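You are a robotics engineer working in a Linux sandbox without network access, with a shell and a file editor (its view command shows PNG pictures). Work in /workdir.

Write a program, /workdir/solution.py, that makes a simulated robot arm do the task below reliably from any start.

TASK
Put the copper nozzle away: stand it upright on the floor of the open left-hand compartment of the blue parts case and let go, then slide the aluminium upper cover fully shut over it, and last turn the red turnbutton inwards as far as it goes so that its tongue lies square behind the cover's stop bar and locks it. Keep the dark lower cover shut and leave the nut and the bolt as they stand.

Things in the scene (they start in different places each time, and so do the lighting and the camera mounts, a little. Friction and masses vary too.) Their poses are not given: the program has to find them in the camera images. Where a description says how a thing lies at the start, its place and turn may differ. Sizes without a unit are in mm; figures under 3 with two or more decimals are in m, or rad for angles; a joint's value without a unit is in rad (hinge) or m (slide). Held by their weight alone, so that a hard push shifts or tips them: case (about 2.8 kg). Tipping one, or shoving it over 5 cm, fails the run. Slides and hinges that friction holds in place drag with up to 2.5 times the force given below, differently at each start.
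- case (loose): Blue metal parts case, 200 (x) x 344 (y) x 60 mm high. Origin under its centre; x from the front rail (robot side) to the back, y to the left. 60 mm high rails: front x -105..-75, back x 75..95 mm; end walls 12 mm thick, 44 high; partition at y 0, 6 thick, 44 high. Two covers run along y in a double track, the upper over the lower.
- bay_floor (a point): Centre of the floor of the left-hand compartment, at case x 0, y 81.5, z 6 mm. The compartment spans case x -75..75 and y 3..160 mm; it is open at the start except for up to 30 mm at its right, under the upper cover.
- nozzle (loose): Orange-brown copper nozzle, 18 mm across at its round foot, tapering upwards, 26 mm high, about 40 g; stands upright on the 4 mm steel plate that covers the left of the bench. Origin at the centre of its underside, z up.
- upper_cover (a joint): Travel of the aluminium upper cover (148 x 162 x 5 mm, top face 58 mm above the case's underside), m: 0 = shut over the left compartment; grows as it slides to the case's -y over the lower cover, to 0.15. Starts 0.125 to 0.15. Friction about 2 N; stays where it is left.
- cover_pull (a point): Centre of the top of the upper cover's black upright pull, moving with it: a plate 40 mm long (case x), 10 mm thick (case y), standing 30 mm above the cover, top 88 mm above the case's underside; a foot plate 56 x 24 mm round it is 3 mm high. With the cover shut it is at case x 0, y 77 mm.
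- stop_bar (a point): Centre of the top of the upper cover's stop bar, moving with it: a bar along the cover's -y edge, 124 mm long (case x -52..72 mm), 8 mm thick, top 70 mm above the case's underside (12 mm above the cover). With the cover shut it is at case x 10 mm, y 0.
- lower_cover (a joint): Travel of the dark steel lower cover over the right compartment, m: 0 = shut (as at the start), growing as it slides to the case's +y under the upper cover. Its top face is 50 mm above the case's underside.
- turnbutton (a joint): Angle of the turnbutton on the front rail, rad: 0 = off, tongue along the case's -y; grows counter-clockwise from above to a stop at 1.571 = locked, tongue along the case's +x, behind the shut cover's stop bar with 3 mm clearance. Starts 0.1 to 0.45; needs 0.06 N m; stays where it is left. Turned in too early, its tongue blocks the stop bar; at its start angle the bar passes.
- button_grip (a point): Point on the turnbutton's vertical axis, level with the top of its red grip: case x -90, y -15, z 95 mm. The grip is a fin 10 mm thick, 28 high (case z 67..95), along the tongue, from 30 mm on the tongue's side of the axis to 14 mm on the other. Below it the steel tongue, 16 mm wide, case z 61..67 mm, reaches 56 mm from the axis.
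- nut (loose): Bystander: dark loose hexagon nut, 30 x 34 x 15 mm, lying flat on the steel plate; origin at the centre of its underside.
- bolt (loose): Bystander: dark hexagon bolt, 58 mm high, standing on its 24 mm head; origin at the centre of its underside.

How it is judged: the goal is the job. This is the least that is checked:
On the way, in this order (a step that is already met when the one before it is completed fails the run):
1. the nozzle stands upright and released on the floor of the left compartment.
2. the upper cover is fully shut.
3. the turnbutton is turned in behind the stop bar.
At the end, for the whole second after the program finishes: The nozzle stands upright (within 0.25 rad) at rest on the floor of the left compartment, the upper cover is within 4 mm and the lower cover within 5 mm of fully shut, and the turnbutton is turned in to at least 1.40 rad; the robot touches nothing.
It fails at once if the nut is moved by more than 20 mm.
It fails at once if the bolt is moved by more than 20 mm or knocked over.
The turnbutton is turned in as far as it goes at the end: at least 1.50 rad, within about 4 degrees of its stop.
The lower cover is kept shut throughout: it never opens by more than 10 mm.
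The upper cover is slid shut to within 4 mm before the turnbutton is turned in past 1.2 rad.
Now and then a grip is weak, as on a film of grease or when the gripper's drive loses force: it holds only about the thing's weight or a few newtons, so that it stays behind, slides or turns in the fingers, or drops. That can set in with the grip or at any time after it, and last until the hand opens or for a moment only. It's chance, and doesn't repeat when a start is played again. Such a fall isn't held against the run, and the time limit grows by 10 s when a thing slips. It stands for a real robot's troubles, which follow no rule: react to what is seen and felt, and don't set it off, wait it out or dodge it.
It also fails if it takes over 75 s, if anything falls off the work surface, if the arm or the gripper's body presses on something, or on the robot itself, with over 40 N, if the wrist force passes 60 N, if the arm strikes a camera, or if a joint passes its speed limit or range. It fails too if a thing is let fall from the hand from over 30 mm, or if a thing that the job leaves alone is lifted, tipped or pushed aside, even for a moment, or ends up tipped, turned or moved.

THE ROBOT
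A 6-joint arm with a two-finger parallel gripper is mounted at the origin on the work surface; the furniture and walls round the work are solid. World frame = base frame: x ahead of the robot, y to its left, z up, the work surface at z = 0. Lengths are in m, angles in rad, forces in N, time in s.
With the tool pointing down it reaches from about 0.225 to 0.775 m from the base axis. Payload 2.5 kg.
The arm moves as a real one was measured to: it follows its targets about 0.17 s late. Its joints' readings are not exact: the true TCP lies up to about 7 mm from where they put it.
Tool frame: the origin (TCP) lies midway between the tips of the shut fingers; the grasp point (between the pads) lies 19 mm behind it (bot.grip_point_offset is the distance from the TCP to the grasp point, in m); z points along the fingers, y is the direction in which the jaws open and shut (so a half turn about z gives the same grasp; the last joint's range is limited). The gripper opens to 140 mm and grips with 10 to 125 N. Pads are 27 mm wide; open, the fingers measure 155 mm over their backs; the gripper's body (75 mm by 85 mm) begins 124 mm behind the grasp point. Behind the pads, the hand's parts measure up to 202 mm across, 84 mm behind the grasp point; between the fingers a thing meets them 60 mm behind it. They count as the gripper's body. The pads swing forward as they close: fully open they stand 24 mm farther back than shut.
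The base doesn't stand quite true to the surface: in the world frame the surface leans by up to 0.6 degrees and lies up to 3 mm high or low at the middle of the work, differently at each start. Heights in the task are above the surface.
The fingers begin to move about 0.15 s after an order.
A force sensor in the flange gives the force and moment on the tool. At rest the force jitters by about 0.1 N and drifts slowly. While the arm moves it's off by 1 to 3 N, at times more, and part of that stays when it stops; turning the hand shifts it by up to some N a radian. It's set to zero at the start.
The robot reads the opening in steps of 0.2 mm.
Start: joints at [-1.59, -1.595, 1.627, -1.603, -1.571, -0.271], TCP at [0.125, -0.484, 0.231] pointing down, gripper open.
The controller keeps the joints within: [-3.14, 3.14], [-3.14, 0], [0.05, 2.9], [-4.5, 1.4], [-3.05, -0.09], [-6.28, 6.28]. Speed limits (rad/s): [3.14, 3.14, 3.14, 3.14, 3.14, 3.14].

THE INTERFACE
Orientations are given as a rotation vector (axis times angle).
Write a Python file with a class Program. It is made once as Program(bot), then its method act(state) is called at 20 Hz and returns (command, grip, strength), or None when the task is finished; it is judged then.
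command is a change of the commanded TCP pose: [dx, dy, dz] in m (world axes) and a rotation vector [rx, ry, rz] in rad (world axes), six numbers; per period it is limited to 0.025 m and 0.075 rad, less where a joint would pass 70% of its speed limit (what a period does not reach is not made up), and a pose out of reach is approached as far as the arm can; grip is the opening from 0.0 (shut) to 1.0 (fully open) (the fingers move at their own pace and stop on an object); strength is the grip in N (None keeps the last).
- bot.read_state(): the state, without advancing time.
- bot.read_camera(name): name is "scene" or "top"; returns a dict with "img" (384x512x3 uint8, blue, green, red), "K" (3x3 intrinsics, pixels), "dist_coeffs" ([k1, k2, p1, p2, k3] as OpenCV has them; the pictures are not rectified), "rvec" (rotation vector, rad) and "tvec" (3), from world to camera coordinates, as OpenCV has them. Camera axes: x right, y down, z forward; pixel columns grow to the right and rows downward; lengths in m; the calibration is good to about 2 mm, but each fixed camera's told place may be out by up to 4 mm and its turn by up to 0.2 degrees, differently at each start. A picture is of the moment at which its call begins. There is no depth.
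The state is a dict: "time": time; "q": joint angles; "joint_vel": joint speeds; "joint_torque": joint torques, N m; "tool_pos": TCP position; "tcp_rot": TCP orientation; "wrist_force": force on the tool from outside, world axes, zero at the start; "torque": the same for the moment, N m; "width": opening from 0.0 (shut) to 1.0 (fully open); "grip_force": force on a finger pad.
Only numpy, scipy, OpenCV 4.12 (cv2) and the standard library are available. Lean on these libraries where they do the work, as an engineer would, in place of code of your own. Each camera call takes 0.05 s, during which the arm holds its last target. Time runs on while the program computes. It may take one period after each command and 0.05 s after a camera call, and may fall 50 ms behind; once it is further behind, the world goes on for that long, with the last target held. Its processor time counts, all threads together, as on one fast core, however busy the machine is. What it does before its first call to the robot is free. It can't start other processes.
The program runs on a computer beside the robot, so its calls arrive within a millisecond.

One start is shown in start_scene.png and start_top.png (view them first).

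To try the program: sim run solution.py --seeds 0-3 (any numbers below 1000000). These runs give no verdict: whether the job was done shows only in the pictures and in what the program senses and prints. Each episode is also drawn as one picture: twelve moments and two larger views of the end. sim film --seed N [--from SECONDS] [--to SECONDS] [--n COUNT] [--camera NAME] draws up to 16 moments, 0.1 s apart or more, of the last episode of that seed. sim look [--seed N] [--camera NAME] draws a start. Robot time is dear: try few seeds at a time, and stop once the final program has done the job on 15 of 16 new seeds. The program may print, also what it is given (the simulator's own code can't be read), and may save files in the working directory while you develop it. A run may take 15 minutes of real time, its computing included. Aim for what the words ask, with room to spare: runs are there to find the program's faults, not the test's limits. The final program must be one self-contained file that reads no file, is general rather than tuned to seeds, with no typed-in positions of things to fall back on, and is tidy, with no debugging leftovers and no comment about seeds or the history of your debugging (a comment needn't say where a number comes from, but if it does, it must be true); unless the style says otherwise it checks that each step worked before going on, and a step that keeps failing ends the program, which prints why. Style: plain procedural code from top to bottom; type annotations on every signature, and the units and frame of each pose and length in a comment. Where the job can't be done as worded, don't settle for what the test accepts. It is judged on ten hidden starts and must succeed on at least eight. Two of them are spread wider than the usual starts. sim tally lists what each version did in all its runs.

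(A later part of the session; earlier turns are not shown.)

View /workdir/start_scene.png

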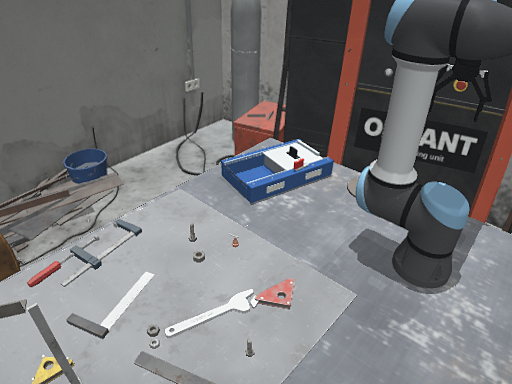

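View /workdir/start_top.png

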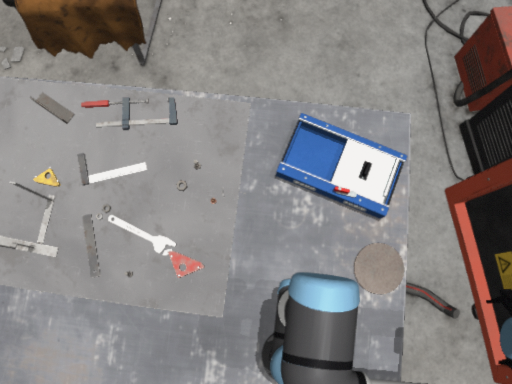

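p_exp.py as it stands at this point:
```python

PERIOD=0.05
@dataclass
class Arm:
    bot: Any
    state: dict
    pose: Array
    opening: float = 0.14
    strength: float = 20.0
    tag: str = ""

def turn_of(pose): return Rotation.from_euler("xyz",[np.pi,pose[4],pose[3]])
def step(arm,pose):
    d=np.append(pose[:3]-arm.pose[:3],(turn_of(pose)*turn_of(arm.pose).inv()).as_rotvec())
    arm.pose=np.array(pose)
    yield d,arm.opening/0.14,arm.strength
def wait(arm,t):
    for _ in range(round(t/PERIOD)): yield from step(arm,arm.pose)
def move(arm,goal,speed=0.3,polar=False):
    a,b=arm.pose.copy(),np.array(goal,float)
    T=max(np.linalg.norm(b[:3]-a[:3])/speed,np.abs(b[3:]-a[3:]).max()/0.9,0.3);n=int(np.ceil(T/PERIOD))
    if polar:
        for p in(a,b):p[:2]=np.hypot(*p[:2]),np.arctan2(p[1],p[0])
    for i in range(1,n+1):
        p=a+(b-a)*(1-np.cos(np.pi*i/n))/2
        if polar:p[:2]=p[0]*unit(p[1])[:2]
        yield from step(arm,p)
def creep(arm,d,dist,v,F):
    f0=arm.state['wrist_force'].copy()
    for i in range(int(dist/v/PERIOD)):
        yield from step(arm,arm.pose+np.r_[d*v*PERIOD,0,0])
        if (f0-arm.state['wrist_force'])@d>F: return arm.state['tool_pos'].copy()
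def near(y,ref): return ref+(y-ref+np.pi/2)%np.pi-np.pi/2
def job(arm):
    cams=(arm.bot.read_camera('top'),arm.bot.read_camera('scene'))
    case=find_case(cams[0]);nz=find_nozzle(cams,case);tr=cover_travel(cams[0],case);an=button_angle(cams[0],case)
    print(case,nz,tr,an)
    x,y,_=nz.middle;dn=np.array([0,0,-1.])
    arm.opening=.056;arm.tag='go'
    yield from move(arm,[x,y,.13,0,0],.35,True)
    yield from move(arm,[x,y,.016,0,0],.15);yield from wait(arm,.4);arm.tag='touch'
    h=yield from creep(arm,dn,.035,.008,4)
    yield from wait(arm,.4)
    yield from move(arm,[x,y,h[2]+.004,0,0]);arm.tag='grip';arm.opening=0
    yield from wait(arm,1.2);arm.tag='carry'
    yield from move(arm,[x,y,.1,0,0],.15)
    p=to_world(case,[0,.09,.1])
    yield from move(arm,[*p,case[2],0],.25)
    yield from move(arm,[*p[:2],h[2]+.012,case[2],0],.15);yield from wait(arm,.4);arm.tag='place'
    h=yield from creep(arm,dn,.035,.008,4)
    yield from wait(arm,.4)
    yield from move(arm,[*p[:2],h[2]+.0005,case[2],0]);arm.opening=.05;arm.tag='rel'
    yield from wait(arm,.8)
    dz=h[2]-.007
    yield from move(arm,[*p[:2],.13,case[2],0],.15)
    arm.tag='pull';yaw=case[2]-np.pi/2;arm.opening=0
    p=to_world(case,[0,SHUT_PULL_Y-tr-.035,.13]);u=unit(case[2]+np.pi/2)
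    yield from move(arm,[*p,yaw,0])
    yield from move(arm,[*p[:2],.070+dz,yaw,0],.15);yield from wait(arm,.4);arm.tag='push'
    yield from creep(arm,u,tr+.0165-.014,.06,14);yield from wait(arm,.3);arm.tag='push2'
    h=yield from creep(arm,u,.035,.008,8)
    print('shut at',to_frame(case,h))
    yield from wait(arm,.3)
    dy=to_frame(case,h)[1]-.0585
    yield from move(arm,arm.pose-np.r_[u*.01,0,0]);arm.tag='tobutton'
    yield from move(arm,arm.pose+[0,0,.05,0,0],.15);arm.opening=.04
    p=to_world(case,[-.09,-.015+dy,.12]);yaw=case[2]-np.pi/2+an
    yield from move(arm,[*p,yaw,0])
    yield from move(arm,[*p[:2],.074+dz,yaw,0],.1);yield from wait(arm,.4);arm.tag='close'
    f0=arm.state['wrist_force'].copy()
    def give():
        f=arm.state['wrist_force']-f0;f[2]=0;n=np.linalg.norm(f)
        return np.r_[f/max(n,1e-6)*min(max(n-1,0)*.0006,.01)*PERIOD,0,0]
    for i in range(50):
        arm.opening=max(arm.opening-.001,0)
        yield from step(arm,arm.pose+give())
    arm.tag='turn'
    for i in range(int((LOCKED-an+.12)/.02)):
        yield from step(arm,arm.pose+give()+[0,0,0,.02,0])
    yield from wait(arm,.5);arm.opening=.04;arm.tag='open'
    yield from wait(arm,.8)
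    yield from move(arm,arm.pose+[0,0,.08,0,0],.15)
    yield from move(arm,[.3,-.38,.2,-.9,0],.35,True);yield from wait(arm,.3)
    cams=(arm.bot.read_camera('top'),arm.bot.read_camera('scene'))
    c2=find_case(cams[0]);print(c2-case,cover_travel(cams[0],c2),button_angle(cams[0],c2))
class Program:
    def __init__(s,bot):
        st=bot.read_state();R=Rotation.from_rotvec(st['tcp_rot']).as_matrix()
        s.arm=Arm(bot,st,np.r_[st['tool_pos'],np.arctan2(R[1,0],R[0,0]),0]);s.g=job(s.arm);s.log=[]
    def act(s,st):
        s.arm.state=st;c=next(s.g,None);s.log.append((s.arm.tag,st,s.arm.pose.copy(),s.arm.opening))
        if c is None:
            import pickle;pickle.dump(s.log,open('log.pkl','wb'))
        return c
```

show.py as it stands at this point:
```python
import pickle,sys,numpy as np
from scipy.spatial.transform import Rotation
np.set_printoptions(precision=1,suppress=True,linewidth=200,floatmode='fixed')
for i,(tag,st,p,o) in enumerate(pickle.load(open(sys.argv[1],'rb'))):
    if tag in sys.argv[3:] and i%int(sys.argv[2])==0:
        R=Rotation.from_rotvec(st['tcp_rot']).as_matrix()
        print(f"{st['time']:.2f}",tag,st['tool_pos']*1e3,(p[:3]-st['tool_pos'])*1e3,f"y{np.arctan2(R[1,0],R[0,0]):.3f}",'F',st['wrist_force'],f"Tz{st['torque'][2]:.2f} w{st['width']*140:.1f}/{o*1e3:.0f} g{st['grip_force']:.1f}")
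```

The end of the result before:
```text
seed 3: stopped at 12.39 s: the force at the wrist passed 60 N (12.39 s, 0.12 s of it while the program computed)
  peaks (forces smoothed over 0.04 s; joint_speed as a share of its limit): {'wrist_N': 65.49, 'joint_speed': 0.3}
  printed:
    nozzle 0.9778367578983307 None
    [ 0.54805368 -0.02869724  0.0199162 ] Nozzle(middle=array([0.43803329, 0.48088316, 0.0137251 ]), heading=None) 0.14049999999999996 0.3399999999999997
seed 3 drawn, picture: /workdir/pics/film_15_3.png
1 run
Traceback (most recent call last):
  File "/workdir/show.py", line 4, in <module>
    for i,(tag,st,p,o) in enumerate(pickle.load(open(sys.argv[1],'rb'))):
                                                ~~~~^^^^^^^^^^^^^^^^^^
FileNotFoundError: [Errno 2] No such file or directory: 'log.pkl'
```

```bash
cd /workdir; python3 - <<'E'
s=open('p_exp.py').read()
s=s.replace("        if c is None:\n            import pickle;pickle.dump(s.log,open('log.pkl','wb'))\n","        import pickle;pickle.dump(s.log[-1],s.f);s.f.flush()\n").replace("s.log=[]","s.log=[];s.f=open('log.pkl','wb')")
s=s.replace("dn,.035,.008,4)","dn,.035,.004,3)")
s=s.replace("@d>F: return arm.state['tool_pos'].copy()","@d>F:\n            h=arm.state['tool_pos'].copy();yield from step(arm,np.r_[h,arm.pose[3:]]);return h")
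open('p_exp.py','w').write(s)
s=open('show.py').read()
s=s.replace("for i,(tag","def load(n):\n    f=open(n,'rb')\n    while f.peek(1): yield pickle.load(f)\nfor i,(tag").replace("pickle.load(open(sys.argv[1],'rb'))","load(sys.argv[1])")
open('show.py','w').write(s)
E
cat p_vision.py p_exp.py > exp.py; sim run exp.py --seeds 3; python3 show.py log.pkl 1 touch grip place rel | cut -c1-130
```

View /workdir/pics/film_15_3.png

```text
seed 3: stopped at 30.49 s: the program stopped with an error, or used up its computing time (30.49 s, 0.09 s of it while the program computed)
  peaks (forces smoothed over 0.04 s; joint_speed as a share of its limit): {'wrist_N': 8.82, 'joint_speed': 0.35}
  printed:
    Traceback (most recent call last):
      File "/workdir/exp.py", line 344, in act
        s.arm.state=st;c=next(s.g,None);s.log.append((s.arm.tag,st,s.arm.pose.copy(),s.arm.opening))
                         ~~~~^^^^^^^^^^
      File "/workdir/exp.py", line 315, in job
        print('shut at',to_frame(case,h))
                        ~~~~~~~~^^^^^^^^
      File "/workdir/exp.py", line 72, in to_frame
        return Rotation.from_euler("z", -frame[2]).apply(point - [frame[0], frame[1], 0.0])
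                                                         ~~~~~~^~~~~~~~~~~~~~~~~~~~~~~~~~~
    TypeError: unsupported operand type(s) for -: 'NoneType' and 'list'
    nozzle 0.9778367578983307 None
    [ 0.54805368 -0.02869724  0.0199162 ] Nozzle(middle=array([0.43803329, 0.48088316, 0.0137251 ]), heading=None) 0.14049999999999996 0.3399999999999997
seed 3 drawn, picture: /workdir/pics/film_16_3.png
1 run
4.34 touch [402.0 342.1  28.3] [ 36.0 138.8 -12.5] y-0.000 F [-1.7  0.1  0.1] Tz-0.00 w55.9/56 g0.0
4.39 touch [402.1 342.1  28.2] [ 36.0 138.8 -12.6] y-0.000 F [-1.6 -0.2  0.3] Tz-0.01 w55.9/56 g0.0
4.44 touch [402.1 342.1  28.2] [ 36.0 138.8 -12.8] y-0.000 F [-1.6 -0.1  0.0] Tz-0.01 w55.9/56 g0.0
4.49 touch [402.1 342.1  28.1] [ 36.0 138.8 -12.9] y-0.000 F [-1.6  0.0  0.4] Tz-0.00 w55.9/56 g0.0
4.54 touch [402.1 342.1  27.9] [ 36.0 138.8 -12.9] y-0.000 F [-1.9  0.3  0.1] Tz-0.01 w55.9/56 g0.0
4.59 touch [402.1 342.1  27.8] [ 36.0 138.8 -13.0] y-0.000 F [-1.5 -0.2  0.3] Tz-0.00 w55.9/56 g0.0
4.64 touch [402.1 342.1  27.6] [ 35.9 138.8 -13.0] y-0.000 F [-2.0  0.1  0.1] Tz0.00 w55.9/56 g0.0
4.69 touch [402.1 342.1  27.4] [ 36.0 138.8 -13.0] y-0.000 F [-1.5  0.3  0.2] Tz0.00 w55.9/56 g0.0
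4.74 touch [402.1 342.1  27.2] [ 36.0 138.8 -13.0] y-0.000 F [-1.6  0.1  0.2] Tz0.00 w55.9/56 g0.0
4.79 touch [402.1 342.1  27.0] [ 35.9 138.8 -13.0] y-0.000 F [-1.8  0.3  0.1] Tz-0.01 w55.9/56 g0.0
4.84 touch [402.1 342.1  26.8] [ 36.0 138.8 -13.0] y-0.000 F [-1.7  0.4 -0.0] Tz-0.00 w55.9/56 g0.0
4.89 touch [402.1 342.1  26.6] [ 36.0 138.8 -13.0] y0.000 F [-1.3  0.4 -0.1] Tz-0.01 w55.9/56 g0.0
4.94 touch [402.1 342.1  26.4] [ 36.0 138.8 -13.0] y-0.000 F [-1.6  0.2 -0.2] Tz-0.01 w55.9/56 g0.0
4.99 touch [402.1 342.1  26.2] [ 36.0 138.8 -13.0] y-0.000 F [-2.1  0.2 -0.1] Tz0.00 w55.9/56 g0.0
5.04 touch [402.1 342.1  26.0] [ 36.0 138.8 -13.0] y-0.000 F [-1.6  0.2 -0.1] Tz-0.00 w55.9/56 g0.0
5.09 touch [402.1 342.1  25.8] [ 36.0 138.8 -13.0] y-0.000 F [-1.4 -0.1  0.1] Tz-0.01 w55.9/56 g0.0
5.14 touch [402.1 342.1  25.6] [ 36.0 138.8 -13.0] y-0.000 F [-1.5  0.0  0.1] Tz0.01 w55.9/56 g0.0
5.19 touch [402.1 342.1  25.4] [ 35.9 138.8 -13.0] y-0.000 F [-1.3  0.2  0.0] Tz0.00 w55.9/56 g0.0
5.24 touch [402.1 342.1  25.2] [ 36.0 138.8 -13.0] y-0.000 F [-1.4  0.2 -0.1] Tz-0.00 w55.9/56 g0.0
5.29 touch [402.1 342.1  25.0] [ 36.0 138.8 -13.0] y0.000 F [-1.4  0.2 -0.3] Tz0.00 w55.9/56 g0.0
5.34 touch [402.1 342.1  24.8] [ 35.9 138.8 -13.0] y-0.000 F [-1.7  0.2 -0.3] Tz0.01 w55.9/56 g0.0
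5.39 touch [402.1 342.1  24.6] [ 36.0 138.8 -13.0] y-0.000 F [-1.6  0.1 -0.1] Tz-0.01 w55.9/56 g0.0
5.44 touch [402.1 342.1  24.4] [ 36.0 138.8 -13.0] y0.000 F [-1.4  0.1  0.1] Tz0.01 w55.9/56 g0.0
5.49 touch [402.1 342.1  24.2] [ 36.0 138.8 -13.0] y0.000 F [-1.3  0.1 -0.4] Tz-0.00 w55.9/56 g0.0
5.54 touch [402.1 342.1  24.0] [ 36.0 138.8 -13.0] y0.000 F [-1.2 -0.1 -0.2] Tz-0.00 w55.9/56 g0.0
5.59 touch [402.1 342.1  23.8] [ 36.0 138.8 -13.0] y-0.000 F [-1.4  0.1 -0.1] Tz-0.01 w55.9/56 g0.0
5.64 touch [402.1 342.1  23.6] [ 36.0 138.8 -13.0] y-0.000 F [-1.2 -0.2 -0.3] Tz0.01 w55.9/56 g0.0
5.69 touch [402.1 342.1  23.4] [ 36.0 138.8 -13.0] y-0.000 F [-1.5  0.0 -0.3] Tz-0.01 w55.9/56 g0.0
5.74 touch [402.1 342.1  23.2] [ 36.0 138.8 -13.0] y-0.000 F [-1.2  0.3  0.1] Tz0.00 w55.9/56 g0.0
5.79 touch [402.1 342.1  23.0] [ 36.0 138.8 -13.0] y0.000 F [-1.4  0.2  0.0] Tz0.01 w55.9/56 g0.0
5.84 touch [402.1 342.1  22.8] [ 36.0 138.8 -13.0] y0.000 F [-1.3 -0.3 -0.1] Tz-0.01 w55.9/56 g0.0
5.89 touch [402.1 342.1  22.6] [ 35.9 138.8 -13.0] y-0.000 F [-1.4  0.4 -0.2] Tz0.01 w55.9/56 g0.0
5.94 touch [402.1 342.1  22.4] [ 36.0 138.8 -13.0] y-0.000 F [-1.2  0.2 -0.4] Tz0.00 w55.9/56 g0.0
5.99 touch [402.1 342.1  22.2] [ 36.0 138.8 -13.0] y0.000 F [-1.6  0.2 -0.2] Tz-0.01 w55.9/56 g0.0
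6.04 touch [402.1 342.1  22.0] [ 36.0 138.8 -13.0] y-0.000 F [-1.5 -0.0  0.1] Tz0.01 w55.9/56 g0.0
6.09 touch [402.1 342.1  21.8] [ 36.0 138.8 -13.0] y-0.000 F [-1.5  0.1  0.0] Tz0.00 w55.9/56 g0.0
6.14 touch [402.1 342.1  21.6] [ 36.0 138.8 -13.0] y-0.000 F [-1.2  0.1 -0.3] Tz0.00 w55.9/56 g0.0
6.19 touch [402.1 342.1  21.4] [ 36.0 138.8 -13.0] y-0.000 F [-1.0  0.3  0.3] Tz-0.01 w55.9/56 g0.0
6.24 touch [402.1 342.1  21.2] [ 35.9 138.8 -13.0] y-0.000 F [-1.6  0.0  0.3] Tz0.00 w55.9/56 g0.0
6.29 touch [402.1 342.1  21.0] [ 36.0 138.8 -13.0] y-0.000 F [-1.4  0.3  0.1] Tz-0.01 w55.9/56 g0.0
6.34 touch [402.1 342.1  20.8] [ 35.9 138.8 -13.0] y-0.000 F [-1.3  0.0  0.1] Tz0.00 w55.9/56 g0.0
6.39 touch [402.1 342.1  20.6] [ 36.0 138.8 -13.0] y-0.000 F [-1.4  0.2 -0.0] Tz-0.00 w55.9/56 g0.0
6.44 touch [402.1 342.1  20.4] [ 36.0 138.8 -13.0] y-0.000 F [-1.3  0.3  0.0] Tz-0.00 w55.9/56 g0.0
6.49 touch [402.1 342.1  20.2] [ 36.0 138.8 -13.0] y-0.000 F [-1.3  0.1  0.1] Tz-0.00 w55.9/56 g0.0
6.54 touch [402.1 342.1  20.0] [ 36.0 138.8 -13.0] y0.000 F [-1.5  0.2  0.1] Tz0.01 w55.9/56 g0.0
6.59 touch [402.1 342.1  19.8] [ 36.0 138.8 -13.0] y-0.000 F [-1.1  0.2  0.3] Tz-0.00 w55.9/56 g0.0
6.64 touch [402.1 342.1  19.6] [ 36.0 138.8 -13.0] y-0.000 F [-1.6  0.3  0.2] Tz0.00 w55.9/56 g0.0
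6.69 touch [402.1 342.1  19.4] [ 36.0 138.8 -13.0] y0.000 F [-1.7  0.4  0.1] Tz0.01 w55.9/56 g0.0
6.74 touch [402.1 342.1  19.2] [ 36.0 138.8 -13.0] y-0.000 F [-1.4  0.2  0.3] Tz0.01 w55.9/56 g0.0
6.79 touch [402.1 342.1  19.0] [ 36.0 138.8 -13.0] y-0.000 F [-1.4  0.4  0.2] Tz-0.00 w55.9/56 g0.0
6.84 touch [402.1 342.1  18.8] [ 36.0 138.8 -13.0] y-0.000 F [-1.6  0.1  0.0] Tz-0.00 w55.9/56 g0.0
6.89 touch [402.1 342.1  18.6] [ 36.0 138.8 -13.0] y-0.000 F [-1.4 -0.1  0.0] Tz-0.01 w55.9/56 g0.0
6.94 touch [402.1 342.1  18.4] [ 36.0 138.8 -13.0] y-0.000 F [-1.8  0.1 -0.0] Tz0.00 w55.9/56 g0.0
6.99 touch [402.1 342.1  18.2] [ 35.9 138.8 -13.0] y-0.000 F [-1.4 -0.1 -0.0] Tz-0.00 w55.9/56 g0.0
7.04 touch [402.1 342.1  18.0] [ 36.0 138.8 -13.0] y-0.000 F [-1.7 -0.2  0.1] Tz0.00 w55.9/56 g0.0
7.09 touch [402.1 342.1  17.8] [ 36.0 138.8 -13.0] y-0.000 F [-1.3 -0.2  0.2] Tz-0.00 w55.9/56 g0.0
7.14 touch [402.1 342.1  17.6] [ 36.0 138.8 -13.0] y-0.000 F [-1.8  0.1 -0.1] Tz-0.00 w55.9/56 g0.0
7.19 touch [402.1 342.1  17.4] [ 36.0 138.8 -13.0] y-0.000 F [-1.8 -0.0 -0.0] Tz-0.02 w55.9/56 g0.0
7.24 touch [402.1 342.1  17.2] [ 36.0 138.8 -13.0] y-0.000 F [-1.2 -0.1 -0.0] Tz0.00 w55.9/56 g0.0
7.29 touch [402.1 342.1  17.0] [ 36.0 138.8 -13.0] y0.000 F [-1.9 -0.3 -0.2] Tz-0.01 w55.9/56 g0.0
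7.34 touch [402.1 342.1  16.8] [ 36.0 138.8 -13.0] y0.000 F [-1.5 -0.1  0.2] Tz-0.00 w55.9/56 g0.0
7.39 touch [402.1 342.1  16.6] [ 36.0 138.8 -13.0] y-0.000 F [-1.5 -0.0  0.1] Tz-0.00 w55.9/56 g0.0
7.44 touch [402.1 342.1  16.4] [ 36.0 138.8 -13.0] y-0.000 F [-1.7  0.1 -0.1] Tz-0.02 w55.9/56 g0.0
7.49 touch [402.1 342.1  16.2] [ 36.0 138.8 -13.0] y-0.000 F [-1.7 -0.3 -0.1] Tz-0.01 w55.9/56 g0.0
7.54 touch [402.1 342.1  16.0] [ 36.0 138.8 -13.0] y-0.000 F [-1.5 -0.1  0.1] Tz-0.01 w55.9/56 g0.0
7.59 touch [402.1 342.1  15.8] [ 36.0 138.8 -13.0] y-0.000 F [-1.6 -0.4 -0.1] Tz-0.01 w55.9/56 g0.0
7.64 touch [402.1 342.1  15.6] [ 36.0 138.8 -13.0] y-0.000 F [-1.8 -0.2 -0.3] Tz-0.00 w55.9/56 g0.0
7.69 touch [402.1 342.1  15.4] [ 36.0 138.8 -13.0] y0.000 F [-1.7 -0.1 -0.3] Tz0.00 w55.9/56 g0.0
7.74 touch [402.1 342.1  15.2] [ 36.0 138.8 -13.0] y0.000 F [-1.4 -0.2 -0.1] Tz-0.01 w55.9/56 g0.0
7.79 touch [402.1 342.1  15.0] [ 36.0 138.8 -13.0] y-0.000 F [-1.5  0.0 -0.3] Tz-0.00 w55.9/56 g0.0
7.84 touch [402.1 342.1  14.8] [ 36.0 138.8 -13.0] y0.000 F [-1.5  0.1 -0.1] Tz-0.00 w55.9/56 g0.0
7.89 touch [402.1 342.1  14.6] [ 36.0 138.8 -13.0] y-0.000 F [-1.6  0.2 -0.3] Tz-0.00 w55.9/56 g0.0
7.94 touch [402.1 342.1  14.4] [ 36.0 138.8 -13.0] y-0.000 F [-1.7 -0.2  0.1] Tz0.00 w55.9/56 g0.0
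7.99 touch [402.1 342.1  14.2] [ 36.0 138.8 -13.0] y0.000 F [-1.4  0.1 -0.1] Tz-0.00 w55.9/56 g0.0
8.04 touch [402.1 342.1  14.0] [ 35.9 138.8 -13.0] y-0.000 F [-1.5  0.2  0.1] Tz-0.00 w55.9/56 g0.0
8.09 touch [402.1 342.1  13.8] [ 36.0 138.8 -13.0] y0.000 F [-1.4 -0.1  0.1] Tz-0.01 w55.9/56 g0.0
8.14 touch [402.1 342.1  13.6] [ 36.0 138.8 -13.0] y0.000 F [-1.5  0.0  0.2] Tz-0.00 w55.9/56 g0.0
8.19 touch [402.1 342.1  13.4] [ 36.0 138.8 -13.0] y-0.000 F [-1.5 -0.6 -0.2] Tz-0.00 w55.9/56 g0.0
8.24 touch [402.1 342.1  13.2] [ 36.0 138.8 -13.0] y0.000 F [-1.5 -0.1 -0.4] Tz-0.00 w55.9/56 g0.0
8.29 touch [402.1 342.1  13.0] [ 36.0 138.8 -13.0] y-0.000 F [-1.5  0.0 -0.2] Tz-0.01 w55.9/56 g0.0
8.34 touch [402.1 342.1  12.8] [ 36.0 138.8 -13.0] y-0.000 F [-1.5 -0.2 -0.2] Tz-0.00 w55.9/56 g0.0
8.39 touch [402.1 342.1  12.6] [ 36.0 138.8 -13.0] y-0.000 F [-1.5 -0.4  0.1] Tz0.01 w55.9/56 g0.0
8.44 touch [402.1 342.1  12.4] [ 36.0 138.8 -13.0] y-0.000 F [-1.3  0.2 -0.1] Tz-0.00 w55.9/56 g0.0
8.49 touch [402.1 342.1  12.2] [ 36.0 138.8 -13.0] y0.000 F [-1.6 -0.1 -0.5] Tz-0.01 w55.9/56 g0.0
8.54 touch [402.1 342.1  12.0] [ 35.9 138.8 -13.0] y-0.000 F [-1.6 -0.3 -0.1] Tz0.00 w55.9/56 g0.0
8.59 touch [402.1 342.1  11.8] [ 36.0 138.8 -13.0] y-0.000 F [-1.4  0.0 -0.4] Tz-0.01 w55.9/56 g0.0
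8.64 touch [402.1 342.1  11.6] [ 36.0 138.8 -13.0] y-0.000 F [-1.8  0.1 -0.1] Tz-0.01 w55.9/56 g0.0
8.69 touch [402.1 342.1  11.4] [ 36.0 138.8 -13.0] y-0.000 F [-1.5  0.3 -0.2] Tz-0.00 w55.9/56 g0.0
8.74 touch [402.1 342.1  11.2] [ 36.0 138.8 -13.0] y-0.000 F [-1.4  0.4 -0.2] Tz-0.00 w55.9/56 g0.0
8.79 touch [402.1 342.1  11.0] [ 36.0 138.8 -13.0] y-0.000 F [-1.3  0.4 -0.1] Tz-0.01 w55.9/56 g0.0
8.84 touch [402.1 342.1  10.8] [ 36.0 138.8 -13.0] y-0.000 F [-1.8  0.2 -0.3] Tz-0.01 w55.9/56 g0.0
8.89 touch [402.1 342.1  10.6] [ 36.0 138.8 -13.0] y-0.000 F [-1.4  0.3 -0.4] Tz-0.00 w55.9/56 g0.0
8.94 touch [402.1 342.1  10.4] [ 36.0 138.8 -13.0] y-0.000 F [-1.4  0.3 -0.1] Tz0.01 w55.9/56 g0.0
8.99 touch [402.1 342.1  10.2] [ 36.0 138.8 -13.0] y-0.000 F [-1.3  0.4 -0.2] Tz0.00 w55.9/56 g0.0
9.04 touch [402.1 342.1  10.0] [ 36.0 138.8 -13.0] y-0.000 F [-1.6  0.3 -0.0] Tz-0.00 w55.9/56 g0.0
9.09 touch [402.1 342.1   9.8] [ 36.0 138.8 -13.0] y-0.000 F [-1.7  0.1 -0.1] Tz-0.00 w55.9/56 g0.0
9.14 touch [402.1 342.1   9.6] [ 35.9 138.8 -13.0] y-0.000 F [-1.6 -0.1 -0.3] Tz0.01 w55.9/56 g0.0
9.19 touch [402.1 342.1   9.4] [ 36.0 138.8 -13.0] y0.000 F [-1.6 -0.1 -0.1] Tz0.01 w55.9/56 g0.0
9.24 touch [402.1 342.1   9.2] [ 36.0 138.8 -13.0] y0.000 F [-1.7 -0.0 -0.1] Tz-0.01 w55.9/56 g0.0
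9.29 touch [402.1 342.1   9.0] [ 36.0 138.8 -13.0] y-0.000 F [-1.8  0.0 -0.0] Tz0.01 w55.9/56 g0.0
9.34 touch [402.1 342.1   8.8] [ 36.0 138.8 -13.0] y-0.000 F [-1.9  0.0 -0.2] Tz0.00 w55.9/56 g0.0
9.39 touch [402.1 342.1   8.6] [ 36.0 138.8 -13.0] y0.000 F [-1.7  0.0 -0.4] Tz0.00 w55.9/56 g0.0
9.44 touch [402.1 342.1   8.4] [ 36.0 138.8 -13.0] y-0.000 F [-1.6  0.1 -0.2] Tz0.00 w55.9/56 g0.0
9.49 touch [402.1 342.1   8.2] [ 36.0 138.8 -13.0] y-0.000 F [-1.7 -0.0 -0.2] Tz0.00 w55.9/56 g0.0
9.54 touch [402.1 342.1   8.0] [ 36.0 138.8 -13.0] y-0.000 F [-1.7  0.1 -0.2] Tz-0.01 w55.9/56 g0.0
9.59 touch [402.1 342.1   7.8] [ 36.0 138.8 -13.0] y-0.000 F [-1.8 -0.1  0.2] Tz0.00 w55.9/56 g0.0
9.64 touch [402.1 342.1   7.6] [ 36.0 138.8 -13.0] y-0.000 F [-1.8  0.3 -0.1] Tz0.00 w55.9/56 g0.0
9.69 touch [402.1 342.1   7.4] [ 36.0 138.8 -13.0] y-0.000 F [-1.6  0.1 -0.1] Tz-0.00 w55.9/56 g0.0
9.74 touch [402.1 342.1   7.2] [ 36.0 138.8 -13.0] y-0.000 F [-1.6 -0.1 -0.1] Tz-0.01 w55.9/56 g0.0
9.79 touch [402.1 342.1   7.0] [ 36.0 138.8 -13.0] y-0.000 F [-1.5  0.2  0.1] Tz-0.00 w55.9/56 g0.0
9.84 touch [402.1 342.1   6.8] [ 36.0 138.8 -13.0] y-0.000 F [-1.5  0.0 -0.0] Tz0.01 w55.9/56 g0.0
9.89 touch [402.1 342.1   6.6] [ 36.0 138.8 -13.0] y-0.000 F [-1.6 -0.1  0.2] Tz0.00 w55.9/56 g0.0
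9.94 touch [402.1 342.1   6.4] [ 36.0 138.8 -13.0] y-0.000 F [-1.4  0.0  0.4] Tz-0.01 w55.9/56 g0.0
9.99 touch [402.1 342.1   6.2] [ 36.0 138.8 -13.0] y-0.000 F [-1.6 -0.0 -0.3] Tz-0.01 w55.9/56 g0.0
10.04 touch [402.1 342.1   6.0] [ 36.0 138.8 -13.0] y-0.000 F [-1.5  0.3  0.0] Tz0.00 w55.9/56 g0.0
10.09 touch [402.1 342.1   5.8] [ 36.0 138.8 -13.0] y-0.000 F [-1.5  0.1  0.2] Tz-0.00 w55.9/56 g0.0
10.14 touch [402.1 342.1   5.6] [ 36.0 138.8 -13.0] y0.000 F [-1.8  0.1  0.2] Tz0.01 w55.9/56 g0.0
10.19 touch [402.1 342.1   5.4] [ 36.0 138.8 -13.0] y0.000 F [-1.5  0.2  0.0] Tz-0.00 w55.9/56 g0.0
10.24 touch [402.1 342.1   5.2] [ 36.0 138.8 -13.0] y-0.000 F [-1.1 -0.2 -0.0] Tz-0.01 w55.9/56 g0.0
10.29 touch [402.1 342.1   5.0] [ 36.0 138.8 -13.0] y-0.000 F [-1.3 -0.3 -0.0] Tz-0.00 w55.9/56 g0.0
10.34 touch [402.1 342.1   4.8] [ 36.0 138.8 -13.0] y0.000 F [-1.8 -0.1 -0.3] Tz-0.02 w55.9/56 g0.0
10.39 touch [402.1 342.1   4.6] [ 36.0 138.8 -13.0] y-0.000 F [-1.7  0.1 -0.0] Tz-0.01 w55.9/56 g0.0
10.44 touch [402.1 342.1   4.4] [ 36.0 138.8 -13.0] y-0.000 F [-1.9 -0.1 -0.4] Tz-0.00 w55.9/56 g0.0
10.49 touch [402.1 342.1   4.2] [ 36.0 138.8 -13.0] y-0.000 F [-2.2 -0.2  0.3] Tz-0.01 w55.9/56 g0.0
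10.54 touch [402.1 342.1   4.0] [ 36.0 138.8 -13.0] y-0.000 F [-1.7  0.2  1.3] Tz0.01 w55.9/56 g0.5
10.59 touch [402.1 342.2   3.9] [0.0 0.0 0.0] y0.000 F [-3.3 -0.6  4.2] Tz0.04 w55.9/56 g2.2
10.64 touch [402.2 342.0   3.8] [-0.1  0.2  0.1] y0.000 F [-3.4  1.4  5.9] Tz0.05 w55.9/56 g3.3
10.69 touch [401.3 338.2   4.1] [ 0.9  4.0 -0.2] y0.001 F [-0.9  1.7 -0.2] Tz0.01 w55.9/56 g0.0
10.74 touch [399.3 331.1   4.4] [ 2.8 11.0 -0.5] y0.000 F [-1.4 -0.5 -0.8] Tz-0.02 w55.9/56 g0.0
10.79 touch [397.9 325.8   4.8] [ 4.2 16.4 -0.9] y0.000 F [-2.2 -0.4 -0.5] Tz-0.00 w55.9/56 g0.0
10.84 touch [397.1 322.4   5.1] [ 5.0 19.7 -1.2] y-0.000 F [-1.6 -0.2 -0.7] Tz0.01 w55.9/56 g0.0
10.89 touch [396.6 320.5   5.3] [ 5.5 21.7 -1.4] y-0.000 F [-1.5 -0.3 -0.6] Tz0.00 w55.9/56 g0.0
10.94 touch [396.3 319.4   5.4] [ 5.8 22.8 -1.5] y-0.000 F [-1.3 -0.2 -0.1] Tz0.01 w55.9/56 g0.0
10.99 touch [396.1 318.8   5.4] [ 6.0 23.4 -1.5] y-0.000 F [-1.4  0.1 -0.5] Tz-0.00 w55.9/56 g0.0
11.04 touch [396.0 318.4   5.4] [ 7.0 27.1 -1.4] y-0.000 F [-1.5  0.1 -0.3] Tz-0.01 w55.9/56 g0.0
11.09 touch [395.9 318.3   5.4] [ 9.6 37.1 -1.2] y-0.000 F [-1.5 -0.1 -0.5] Tz0.00 w55.9/56 g0.0
11.14 touch [396.0 318.8   5.4] [13.5 52.0 -0.7] y-0.000 F [-1.4 -1.2 -0.8] Tz0.01 w55.9/56 g0.0
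11.19 touch [396.6 321.3   5.4] [17.9 68.8 -0.2] y-0.000 F [-2.0 -1.3 -0.4] Tz0.01 w55.9/56 g0.0
11.24 touch [398.3 327.3   5.7] [21.7 84.2  0.2] y-0.001 F [-2.8 -2.1 -0.3] Tz-0.00 w55.9/56 g0.0
11.29 touch [401.3 337.4   6.2] [24.4 95.6  0.3] y-0.001 F [-2.9 -2.3 -0.7] Tz0.00 w55.9/56 g0.0
11.34 touch [405.3 351.4   6.8] [ 25.3 100.9   0.2] y-0.001 F [-2.2 -2.1 -0.1] Tz0.01 w55.9/56 g0.0
11.39 touch [410.1 368.3   7.5] [24.5 99.4 -0.0] y-0.001 F [-1.8 -1.4 -0.5] Tz-0.01 w55.9/56 g0.0
11.44 touch [415.2 386.8   8.2] [21.9 90.7 -0.4] y-0.000 F [-2.0  0.3 -0.3] Tz-0.01 w55.9/56 g0.0
11.49 touch [420.1 405.3   8.8] [17.9 75.6 -0.9] y-0.000 F [-1.7  0.5 -0.1] Tz-0.00 w55.9/56 g0.0
11.54 grip [424.3 421.9   9.1] [13.8 59.0 -1.2] y0.000 F [-1.3  1.8  0.1] Tz-0.00 w55.9/0 g0.0
11.59 grip [427.3 435.1   9.3] [10.7 45.8 -1.4] y0.000 F [-1.1  2.1 -0.4] Tz-0.00 w55.9/0 g0.0
11.64 grip [429.2 444.1   9.3] [ 8.8 36.7 -1.4] y0.001 F [-0.5  1.6 -0.4] Tz-0.00 w55.9/0 g0.0
11.69 grip [430.3 449.6   9.3] [ 7.8 31.2 -1.4] y0.001 F [-1.2  1.4 -0.5] Tz-0.01 w55.9/0 g0.0
11.74 grip [430.9 452.8   9.3] [ 7.2 28.1 -1.4] y0.001 F [-1.2  1.0 -0.6] Tz-0.01 w46.0/0 g0.0
11.79 grip [431.2 454.6   9.3] [ 6.8 26.3 -1.4] y0.000 F [-1.6  0.1 -0.4] Tz-0.01 w33.7/0 g0.0
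11.84 grip [431.4 455.5   9.3] [ 6.6 25.3 -1.4] y0.000 F [-1.5  0.3 -0.9] Tz-0.01 w21.2/0 g0.0
11.89 grip [431.6 456.1   9.3] [ 6.5 24.8 -1.4] y0.000 F [-1.3  0.1 -0.6] Tz-0.00 w8.7/0 g0.0
11.94 grip [431.7 456.4   9.4] [ 6.4 24.5 -1.5] y0.000 F [-1.7  0.1 -0.3] Tz-0.01 w0.5/0 g0.0
11.99 grip [431.7 456.5   9.4] [ 6.3 24.4 -1.5] y0.000 F [-1.3 -0.1 -0.5] Tz-0.01 w0.0/0 g0.0
12.04 grip [431.7 456.6   9.4] [ 6.3 24.3 -1.5] y0.000 F [-1.6 -0.1 -0.5] Tz0.01 w0.0/0 g0.0
12.09 grip [431.7 456.7   9.4] [ 6.3 24.2 -1.5] y0.000 F [-1.4 -0.1 -0.4] Tz-0.00 w0.0/0 g0.0
12.14 grip [431.7 456.7   9.4] [ 6.3 24.2 -1.5] y0.000 F [-1.5 -0.1 -0.4] Tz-0.01 w0.0/0 g0.0
12.19 grip [431.7 456.7   9.4] [ 6.3 24.2 -1.5] y-0.000 F [-1.4 -0.1 -0.3] Tz-0.00 w0.0/0 g0.0
12.24 grip [431.7 456.7   9.4] [ 6.3 24.2 -1.5] y-0.000 F [-1.4 -0.2 -0.3] Tz-0.00 w0.0/0 g0.0
12.29 grip [431.7 456.7   9.4] [ 6.3 24.2 -1.5] y-0.000 F [-1.3 -0.0 -0.7] Tz-0.00 w0.0/0 g0.0
12.34 grip [431.7 456.7   9.4] [ 6.3 24.2 -1.5] y-0.000 F [-1.6 -0.4 -0.5] Tz-0.01 w0.0/0 g0.0
12.39 grip [431.7 456.7   9.4] [ 6.3 24.2 -1.5] y-0.000 F [-1.4 -0.0 -0.4] Tz-0.01 w0.0/0 g0.0
12.44 grip [431.7 456.7   9.4] [ 6.3 24.1 -1.5] y-0.000 F [-1.4 -0.2 -0.3] Tz-0.01 w0.0/0 g0.0
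12.49 grip [431.8 456.7   9.4] [ 6.3 24.2 -1.5] y-0.000 F [-1.2 -0.1 -0.4] Tz-0.02 w0.0/0 g0.0
12.54 grip [431.7 456.7   9.4] [ 6.3 24.2 -1.5] y-0.000 F [-1.5  0.2 -0.4] Tz-0.00 w0.0/0 g0.0
12.59 grip [431.7 456.7   9.4] [ 6.3 24.2 -1.5] y-0.000 F [-1.7 -0.0 -0.8] Tz-0.01 w0.0/0 g0.0
12.64 grip [431.7 456.7   9.4] [ 6.3 24.1 -1.5] y0.000 F [-1.2 -0.4 -0.5] Tz-0.01 w0.0/0 g0.0
12.69 grip [431.7 456.7   9.4] [ 6.3 24.2 -1.5] y-0.000 F [-1.5  0.0 -0.4] Tz-0.01 w0.0/0 g0.0
16.14 place [540.0  37.1  17.6] [ 6.3 24.1 -1.9] y0.020 F [-1.9 -0.2 -0.0] Tz-0.00 w0.0/0 g0.0
16.19 place [540.0  37.1  17.5] [ 6.3 24.1 -2.0] y0.020 F [-1.6 -0.1 -0.0] Tz0.00 w0.0/0 g0.0
16.24 place [540.0  37.1  17.4] [ 6.3 24.2 -2.1] y0.020 F [-1.2  0.0 -0.3] Tz-0.02 w0.0/0 g0.0
16.29 place [540.0  37.1  17.3] [ 6.3 24.2 -2.2] y0.020 F [-1.6 -0.2  0.1] Tz-0.01 w0.0/0 g0.0
16.34 place [540.0  37.1  17.2] [ 6.3 24.2 -2.3] y0.020 F [-1.6 -0.1 -0.2] Tz-0.01 w0.0/0 g0.0
16.39 place [540.0  37.1  17.0] [ 6.3 24.2 -2.3] y0.020 F [-1.7 -0.3  0.2] Tz-0.00 w0.0/0 g0.0
16.44 place [540.0  37.1  16.8] [ 6.3 24.2 -2.3] y0.020 F [-1.5  0.1 -0.0] Tz-0.01 w0.0/0 g0.0
16.49 place [540.0  37.1  16.6] [ 6.3 24.2 -2.3] y0.020 F [-1.7 -0.1 -0.0] Tz-0.00 w0.0/0 g0.0
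16.54 place [540.0  37.1  16.4] [ 6.3 24.2 -2.3] y0.020 F [-1.8 -0.2  0.1] Tz-0.00 w0.0/0 g0.0
16.59 place [540.0  37.1  16.2] [ 6.3 24.1 -2.3] y0.020 F [-1.8  0.1  0.0] Tz-0.00 w0.0/0 g0.0
16.64 place [540.0  37.1  16.0] [ 6.3 24.2 -2.4] y0.020 F [-2.0  0.3  0.2] Tz-0.01 w0.0/0 g0.0
16.69 place [540.0  37.1  15.8] [ 6.3 24.1 -2.3] y0.020 F [-1.8 -0.2 -0.4] Tz-0.01 w0.0/0 g0.0
16.74 place [540.0  37.1  15.6] [ 6.3 24.2 -2.3] y0.020 F [-1.6 -0.2 -0.1] Tz0.00 w0.0/0 g0.0
16.79 place [540.0  37.1  15.4] [ 6.3 24.1 -2.3] y0.020 F [-1.9 -0.0 -0.1] Tz-0.01 w0.0/0 g0.0
16.84 place [540.0  37.1  15.2] [ 6.3 24.1 -2.3] y0.020 F [-1.6  0.1 -0.3] Tz-0.00 w0.0/0 g0.0
16.89 place [540.0  37.1  15.0] [ 6.3 24.2 -2.3] y0.020 F [-2.2  0.1 -0.4] Tz-0.01 w0.0/0 g0.0
16.94 place [540.0  37.1  14.8] [ 6.3 24.2 -2.3] y0.020 F [-2.1  0.6 -0.1] Tz-0.01 w0.0/0 g0.0
16.99 place [540.0  37.1  14.6] [ 6.3 24.2 -2.3] y0.020 F [-1.6  0.0 -0.2] Tz-0.01 w0.0/0 g0.0
17.04 place [540.0  37.1  14.4] [ 6.3 24.2 -2.3] y0.020 F [-1.8  0.2  0.2] Tz-0.01 w0.0/0 g0.0
17.09 place [540.0  37.1  14.2] [ 6.3 24.1 -2.3] y0.020 F [-1.5  0.3  0.1] Tz0.01 w0.0/0 g0.0
17.14 place [540.0  37.1  14.0] [ 6.3 24.2 -2.3] y0.020 F [-1.6  0.5 -0.4] Tz0.00 w0.0/0 g0.0
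17.19 place [540.0  37.1  13.8] [ 6.3 24.2 -2.3] y0.020 F [-1.3  0.3  0.3] Tz-0.00 w0.0/0 g0.0
17.24 place [540.0  37.1  13.6] [ 6.3 24.2 -2.3] y0.020 F [-1.5  0.0  0.0] Tz-0.01 w0.0/0 g0.0
17.29 place [540.0  37.1  13.4] [ 6.3 24.2 -2.3] y0.020 F [-1.4  0.1 -0.1] Tz0.01 w0.0/0 g0.0
17.34 place [540.0  37.1  13.2] [ 6.3 24.2 -2.3] y0.020 F [-1.5  0.3  0.1] Tz0.01 w0.0/0 g0.0
17.39 place [540.0  37.1  13.0] [ 6.3 24.2 -2.3] y0.020 F [-1.7  0.2  0.1] Tz-0.00 w0.0/0 g0.0
17.44 place [540.0  37.1  12.8] [ 6.3 24.1 -2.3] y0.020 F [-1.8  0.3  0.4] Tz-0.00 w0.0/0 g0.0
17.49 place [540.0  37.1  12.6] [ 6.3 24.2 -2.3] y0.020 F [-1.4  0.4  0.0] Tz0.00 w0.0/0 g0.0
17.54 place [540.0  37.1  12.4] [ 6.3 24.2 -2.3] y0.020 F [-1.5  0.2  0.0] Tz-0.01 w0.0/0 g0.0
17.59 place [540.0  37.1  12.2] [ 6.3 24.2 -2.4] y0.020 F [-1.2  0.3 -0.1] Tz0.01 w0.0/0 g0.0
17.64 place [540.0  37.1  12.0] [ 6.3 24.2 -2.3] y0.020 F [-1.4  0.3 -0.0] Tz-0.01 w0.0/0 g0.0
17.69 place [540.0  37.1  11.8] [ 6.3 24.2 -2.3] y0.020 F [-1.6 -0.0  0.1] Tz-0.00 w0.0/0 g0.0
17.74 place [540.0  37.1  11.6] [ 6.3 24.2 -2.3] y0.020 F [-1.7  0.7 -0.1] Tz-0.00 w0.0/0 g0.0
17.79 place [540.0  37.1  11.4] [ 6.3 24.2 -2.3] y0.020 F [-1.4  0.5 -0.0] Tz-0.00 w0.0/0 g0.0
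17.84 place [540.0  37.1  11.2] [ 6.3 24.2 -2.3] y0.020 F [-1.3  0.3  0.0] Tz-0.00 w0.0/0 g0.0
17.89 place [540.0  37.1  11.0] [ 6.3 24.2 -2.3] y0.020 F [-1.4  0.0  0.1] Tz0.00 w0.0/0 g0.0
17.94 place [540.0  37.1  10.8] [ 6.3 24.1 -2.3] y0.020 F [-1.3  0.2  0.0] Tz0.00 w0.0/0 g0.0
17.99 place [540.0  37.1  10.7] [ 6.3 24.2 -2.4] y0.020 F [-1.4  0.3 -0.1] Tz0.01 w0.0/0 g0.0
18.04 place [540.0  37.1  10.4] [ 6.3 24.1 -2.3] y0.020 F [-1.5 -0.1 -0.0] Tz-0.01 w0.0/0 g0.0
18.09 place [540.0  37.1  10.2] [ 6.3 24.2 -2.3] y0.020 F [-1.3  0.3  0.2] Tz0.01 w0.0/0 g0.0
18.14 place [540.0  37.1  10.0] [ 6.3 24.1 -2.3] y0.020 F [-1.2 -0.4 -0.2] Tz-0.01 w0.0/0 g0.0
18.19 place [540.0  37.1   9.8] [ 6.3 24.1 -2.3] y0.020 F [-1.0 -0.3 -0.0] Tz-0.01 w0.0/0 g0.0
18.24 place [540.0  37.1   9.6] [ 6.3 24.2 -2.3] y0.020 F [-1.1 -0.1  0.0] Tz-0.01 w0.0/0 g0.0
18.29 place [540.0  37.1   9.4] [ 6.3 24.1 -2.3] y0.020 F [-1.1  0.3  0.2] Tz0.01 w0.0/0 g0.0
18.34 place [540.0  37.1   9.2] [ 6.3 24.2 -2.3] y0.020 F [-1.1 -0.0  0.2] Tz-0.01 w0.0/0 g0.0
18.39 place [540.0  37.1   9.0] [ 6.3 24.1 -2.4] y0.020 F [-1.2 -0.5  0.2] Tz-0.00 w0.0/0 g0.0
18.44 place [540.0  37.1   8.8] [ 6.3 24.1 -2.3] y0.020 F [-1.6  0.1  0.1] Tz-0.00 w0.0/0 g0.0
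18.49 place [540.0  37.1   8.7] [ 6.3 24.2 -2.4] y0.020 F [-2.0 -0.5  2.8] Tz0.01 w0.0/0 g1.4
18.54 place [540.0  37.1   8.6] [0.0 0.0 0.0] y0.020 F [-4.4  0.0  6.7] Tz-0.00 w0.0/0 g3.3
18.59 place [540.0  37.0   8.6] [0.0 0.2 0.0] y0.020 F [-4.2  2.9  8.9] Tz0.01 w-0.0/0 g4.5
18.64 place [539.1  33.4   8.7] [ 0.9  3.7 -0.1] y0.021 F [-0.9  2.0 -0.4] Tz-0.00 w-0.0/0 g0.0
18.69 place [537.3  26.4   9.0] [ 2.7 10.8 -0.5] y0.021 F [-2.1 -0.4 -0.7] Tz0.01 w0.0/0 g0.0
18.74 place [535.9  20.9   9.5] [ 4.1 16.2 -0.9] y0.020 F [-1.7 -0.7 -0.6] Tz-0.00 w0.0/0 g0.0
18.79 place [535.1  17.4   9.8] [ 5.0 19.7 -1.2] y0.020 F [-1.4 -0.2 -0.4] Tz-0.01 w0.0/0 g0.0
18.84 place [534.5  15.4   9.9] [ 5.5 21.7 -1.3] y0.020 F [-1.9  0.0 -0.2] Tz-0.01 w0.0/0 g0.0
18.89 place [534.2  14.3  10.0] [ 5.9 22.8 -1.4] y0.020 F [-1.4  0.0 -0.3] Tz-0.01 w0.0/0 g0.0
18.94 place [534.0  13.7  10.0] [ 6.0 23.4 -1.5] y0.020 F [-1.2  0.0  0.1] Tz0.01 w0.0/0 g0.0
18.99 place [533.9  13.4  10.1] [ 6.6 25.3 -1.4] y0.020 F [-1.2  0.1 -0.2] Tz0.00 w0.0/0 g0.0
19.04 place [533.8  13.2  10.1] [ 7.7 29.9 -1.4] y0.020 F [-1.6 -0.1 -0.2] Tz-0.01 w0.0/0 g0.0
19.09 place [533.9  13.5  10.1] [ 9.3 35.7 -1.3] y0.020 F [-1.6 -0.4 -0.4] Tz0.00 w0.0/0 g0.0
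19.14 place [534.2  14.6  10.1] [10.5 40.7 -1.2] y0.020 F [-1.8 -0.9 -1.0] Tz-0.01 w0.0/0 g0.0
19.19 place [534.8  17.1  10.2] [11.0 42.5 -1.1] y0.020 F [-2.0 -1.0 -0.4] Tz-0.00 w0.0/0 g0.0
19.24 place [535.9  21.0  10.3] [10.4 40.3 -1.2] y0.019 F [-1.6 -0.7  0.2] Tz0.00 w0.0/0 g0.0
19.29 rel [537.1  25.5  10.4] [ 9.2 35.7 -1.3] y0.020 F [-1.3 -0.3 -0.5] Tz-0.00 w0.0/50 g0.0
19.34 rel [538.1  29.7  10.5] [ 8.1 31.6 -1.4] y0.020 F [-1.4  0.2 -0.1] Tz-0.00 w0.0/50 g0.0
19.39 rel [538.9  32.8  10.5] [ 7.4 28.5 -1.4] y0.020 F [-1.2  0.0 -0.5] Tz-0.01 w0.0/50 g0.0
19.44 rel [539.4  34.7  10.6] [ 6.9 26.6 -1.5] y0.020 F [-1.5  0.3 -0.0] Tz-0.00 w0.0/50 g0.0
19.49 rel [539.7  35.8  10.6] [ 6.6 25.5 -1.5] y0.020 F [-1.5 -0.3 -0.3] Tz0.00 w9.9/50 g0.0
19.54 rel [539.8  36.5  10.6] [ 6.5 24.8 -1.5] y0.020 F [-1.3 -0.1 -0.4] Tz-0.00 w22.4/50 g0.0
19.59 rel [539.9  36.8  10.6] [ 6.4 24.5 -1.5] y0.020 F [-1.2 -0.3 -0.3] Tz-0.01 w34.9/50 g0.0
19.64 rel [539.9  37.0  10.6] [ 6.3 24.3 -1.5] y0.020 F [-1.6 -0.4  0.0] Tz-0.02 w47.4/50 g0.0
19.69 rel [539.9  37.1  10.6] [ 6.3 24.2 -1.5] y0.020 F [-1.3 -0.4 -0.3] Tz-0.00 w49.9/50 g0.0
19.74 rel [540.0  37.1  10.6] [ 6.3 24.1 -1.5] y0.020 F [-1.2 -0.3 -0.3] Tz-0.01 w49.9/50 g0.0
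19.79 rel [540.0  37.2  10.6] [ 6.3 24.1 -1.5] y0.020 F [-1.4 -0.5 -0.0] Tz-0.00 w49.9/50 g0.0
19.84 rel [540.0  37.2  10.6] [ 6.3 24.1 -1.5] y0.020 F [-1.3 -0.1 -0.3] Tz0.00 w49.9/50 g0.0
19.89 rel [540.0  37.2  10.6] [ 6.3 24.1 -1.5] y0.020 F [-1.4 -0.6 -0.3] Tz-0.00 w49.9/50 g0.0
19.94 rel [540.0  37.2  10.6] [ 6.3 24.1 -1.5] y0.020 F [-1.3 -0.2 -0.2] Tz-0.00 w49.9/50 g0.0
19.99 rel [540.0  37.2  10.6] [ 6.3 24.1 -1.5] y0.020 F [-1.4 -0.1 -0.2] Tz0.01 w49.9/50 g0.0
20.04 rel [540.0  37.2  10.6] [ 6.3 24.1 -1.5] y0.020 F [-1.5 -0.5 -0.4] Tz0.00 w49.9/50 g0.0
20.09 rel [540.0  37.2  10.6] [ 6.3 24.1 -0.5] y0.020 F [-1.5 -0.1  0.1] Tz0.00 w49.9/50 g0.0
20.14 rel [540.0  37.2  10.6] [ 6.3 24.1  2.6] y0.020 F [-1.5 -0.2 -0.6] Tz-0.01 w49.9/50 g0.0
20.19 rel [539.9  37.2  10.8] [ 6.3 24.1  7.4] y0.020 F [-1.5 -0.3 -0.5] Tz-0.01 w49.9/50 g0.0
20.24 rel [539.9  37.2  11.5] [ 6.4 24.1 13.3] y0.020 F [-1.8 -0.1 -1.3] Tz-0.02 w49.9/50 g0.0
20.29 rel [539.8  37.2  13.4] [ 6.5 24.1 19.7] y0.020 F [-1.8  0.1 -1.7] Tz-0.00 w49.9/50 g0.0
20.34 rel [539.8  37.2  16.7] [ 6.5 24.1 25.9] y0.020 F [-1.8  0.1 -1.4] Tz-0.00 w49.9/50 g0.0
20.39 rel [539.8  37.2  21.6] [ 6.5 24.1 31.4] y0.020 F [-1.8 -0.7 -1.7] Tz-0.01 w49.9/50 g0.0
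20.44 rel [539.9  37.2  28.0] [ 6.4 24.1 36.0] y0.020 F [-1.7 -0.1 -1.5] Tz-0.00 w49.9/50 g0.0
20.49 rel [540.0  37.2  35.8] [ 6.3 24.1 39.4] y0.020 F [-1.7 -0.4 -0.4] Tz-0.02 w49.9/50 g0.0
20.54 rel [540.1  37.2  44.7] [ 6.2 24.1 41.4] y0.020 F [-0.7 -0.2 -0.6] Tz-0.00 w49.9/50 g0.0
20.59 rel [540.2  37.1  54.5] [ 6.1 24.1 42.0] y0.020 F [-1.2  0.2 -0.9] Tz-0.01 w49.9/50 g0.0
20.64 rel [540.3  37.1  64.9] [ 5.9 24.2 41.1] y0.020 F [-1.6  0.2 -0.9] Tz-0.00 w49.9/50 g0.0
20.69 rel [540.4  37.1  75.5] [ 5.8 24.2 38.8] y0.020 F [-2.2 -0.6 -0.7] Tz-0.01 w49.9/50 g0.0
20.74 rel [540.5  37.1  85.9] [ 5.8 24.2 35.1] y0.020 F [-2.5 -0.7 -0.4] Tz0.01 w49.9/50 g0.0
20.79 rel [540.5  37.1  95.8] [ 5.7 24.2 30.1] y0.020 F [-1.3 -0.6 -0.9] Tz0.00 w49.9/50 g0.0
20.84 rel [540.5  37.1 104.9] [ 5.7 24.2 24.1] y0.020 F [-1.2 -0.5  0.6] Tz-0.00 w49.9/50 g0.0
20.89 rel [540.5  37.1 112.8] [ 5.7 24.2 17.2] y0.020 F [-1.3 -0.2  0.9] Tz-0.00 w49.9/50 g0.0
```

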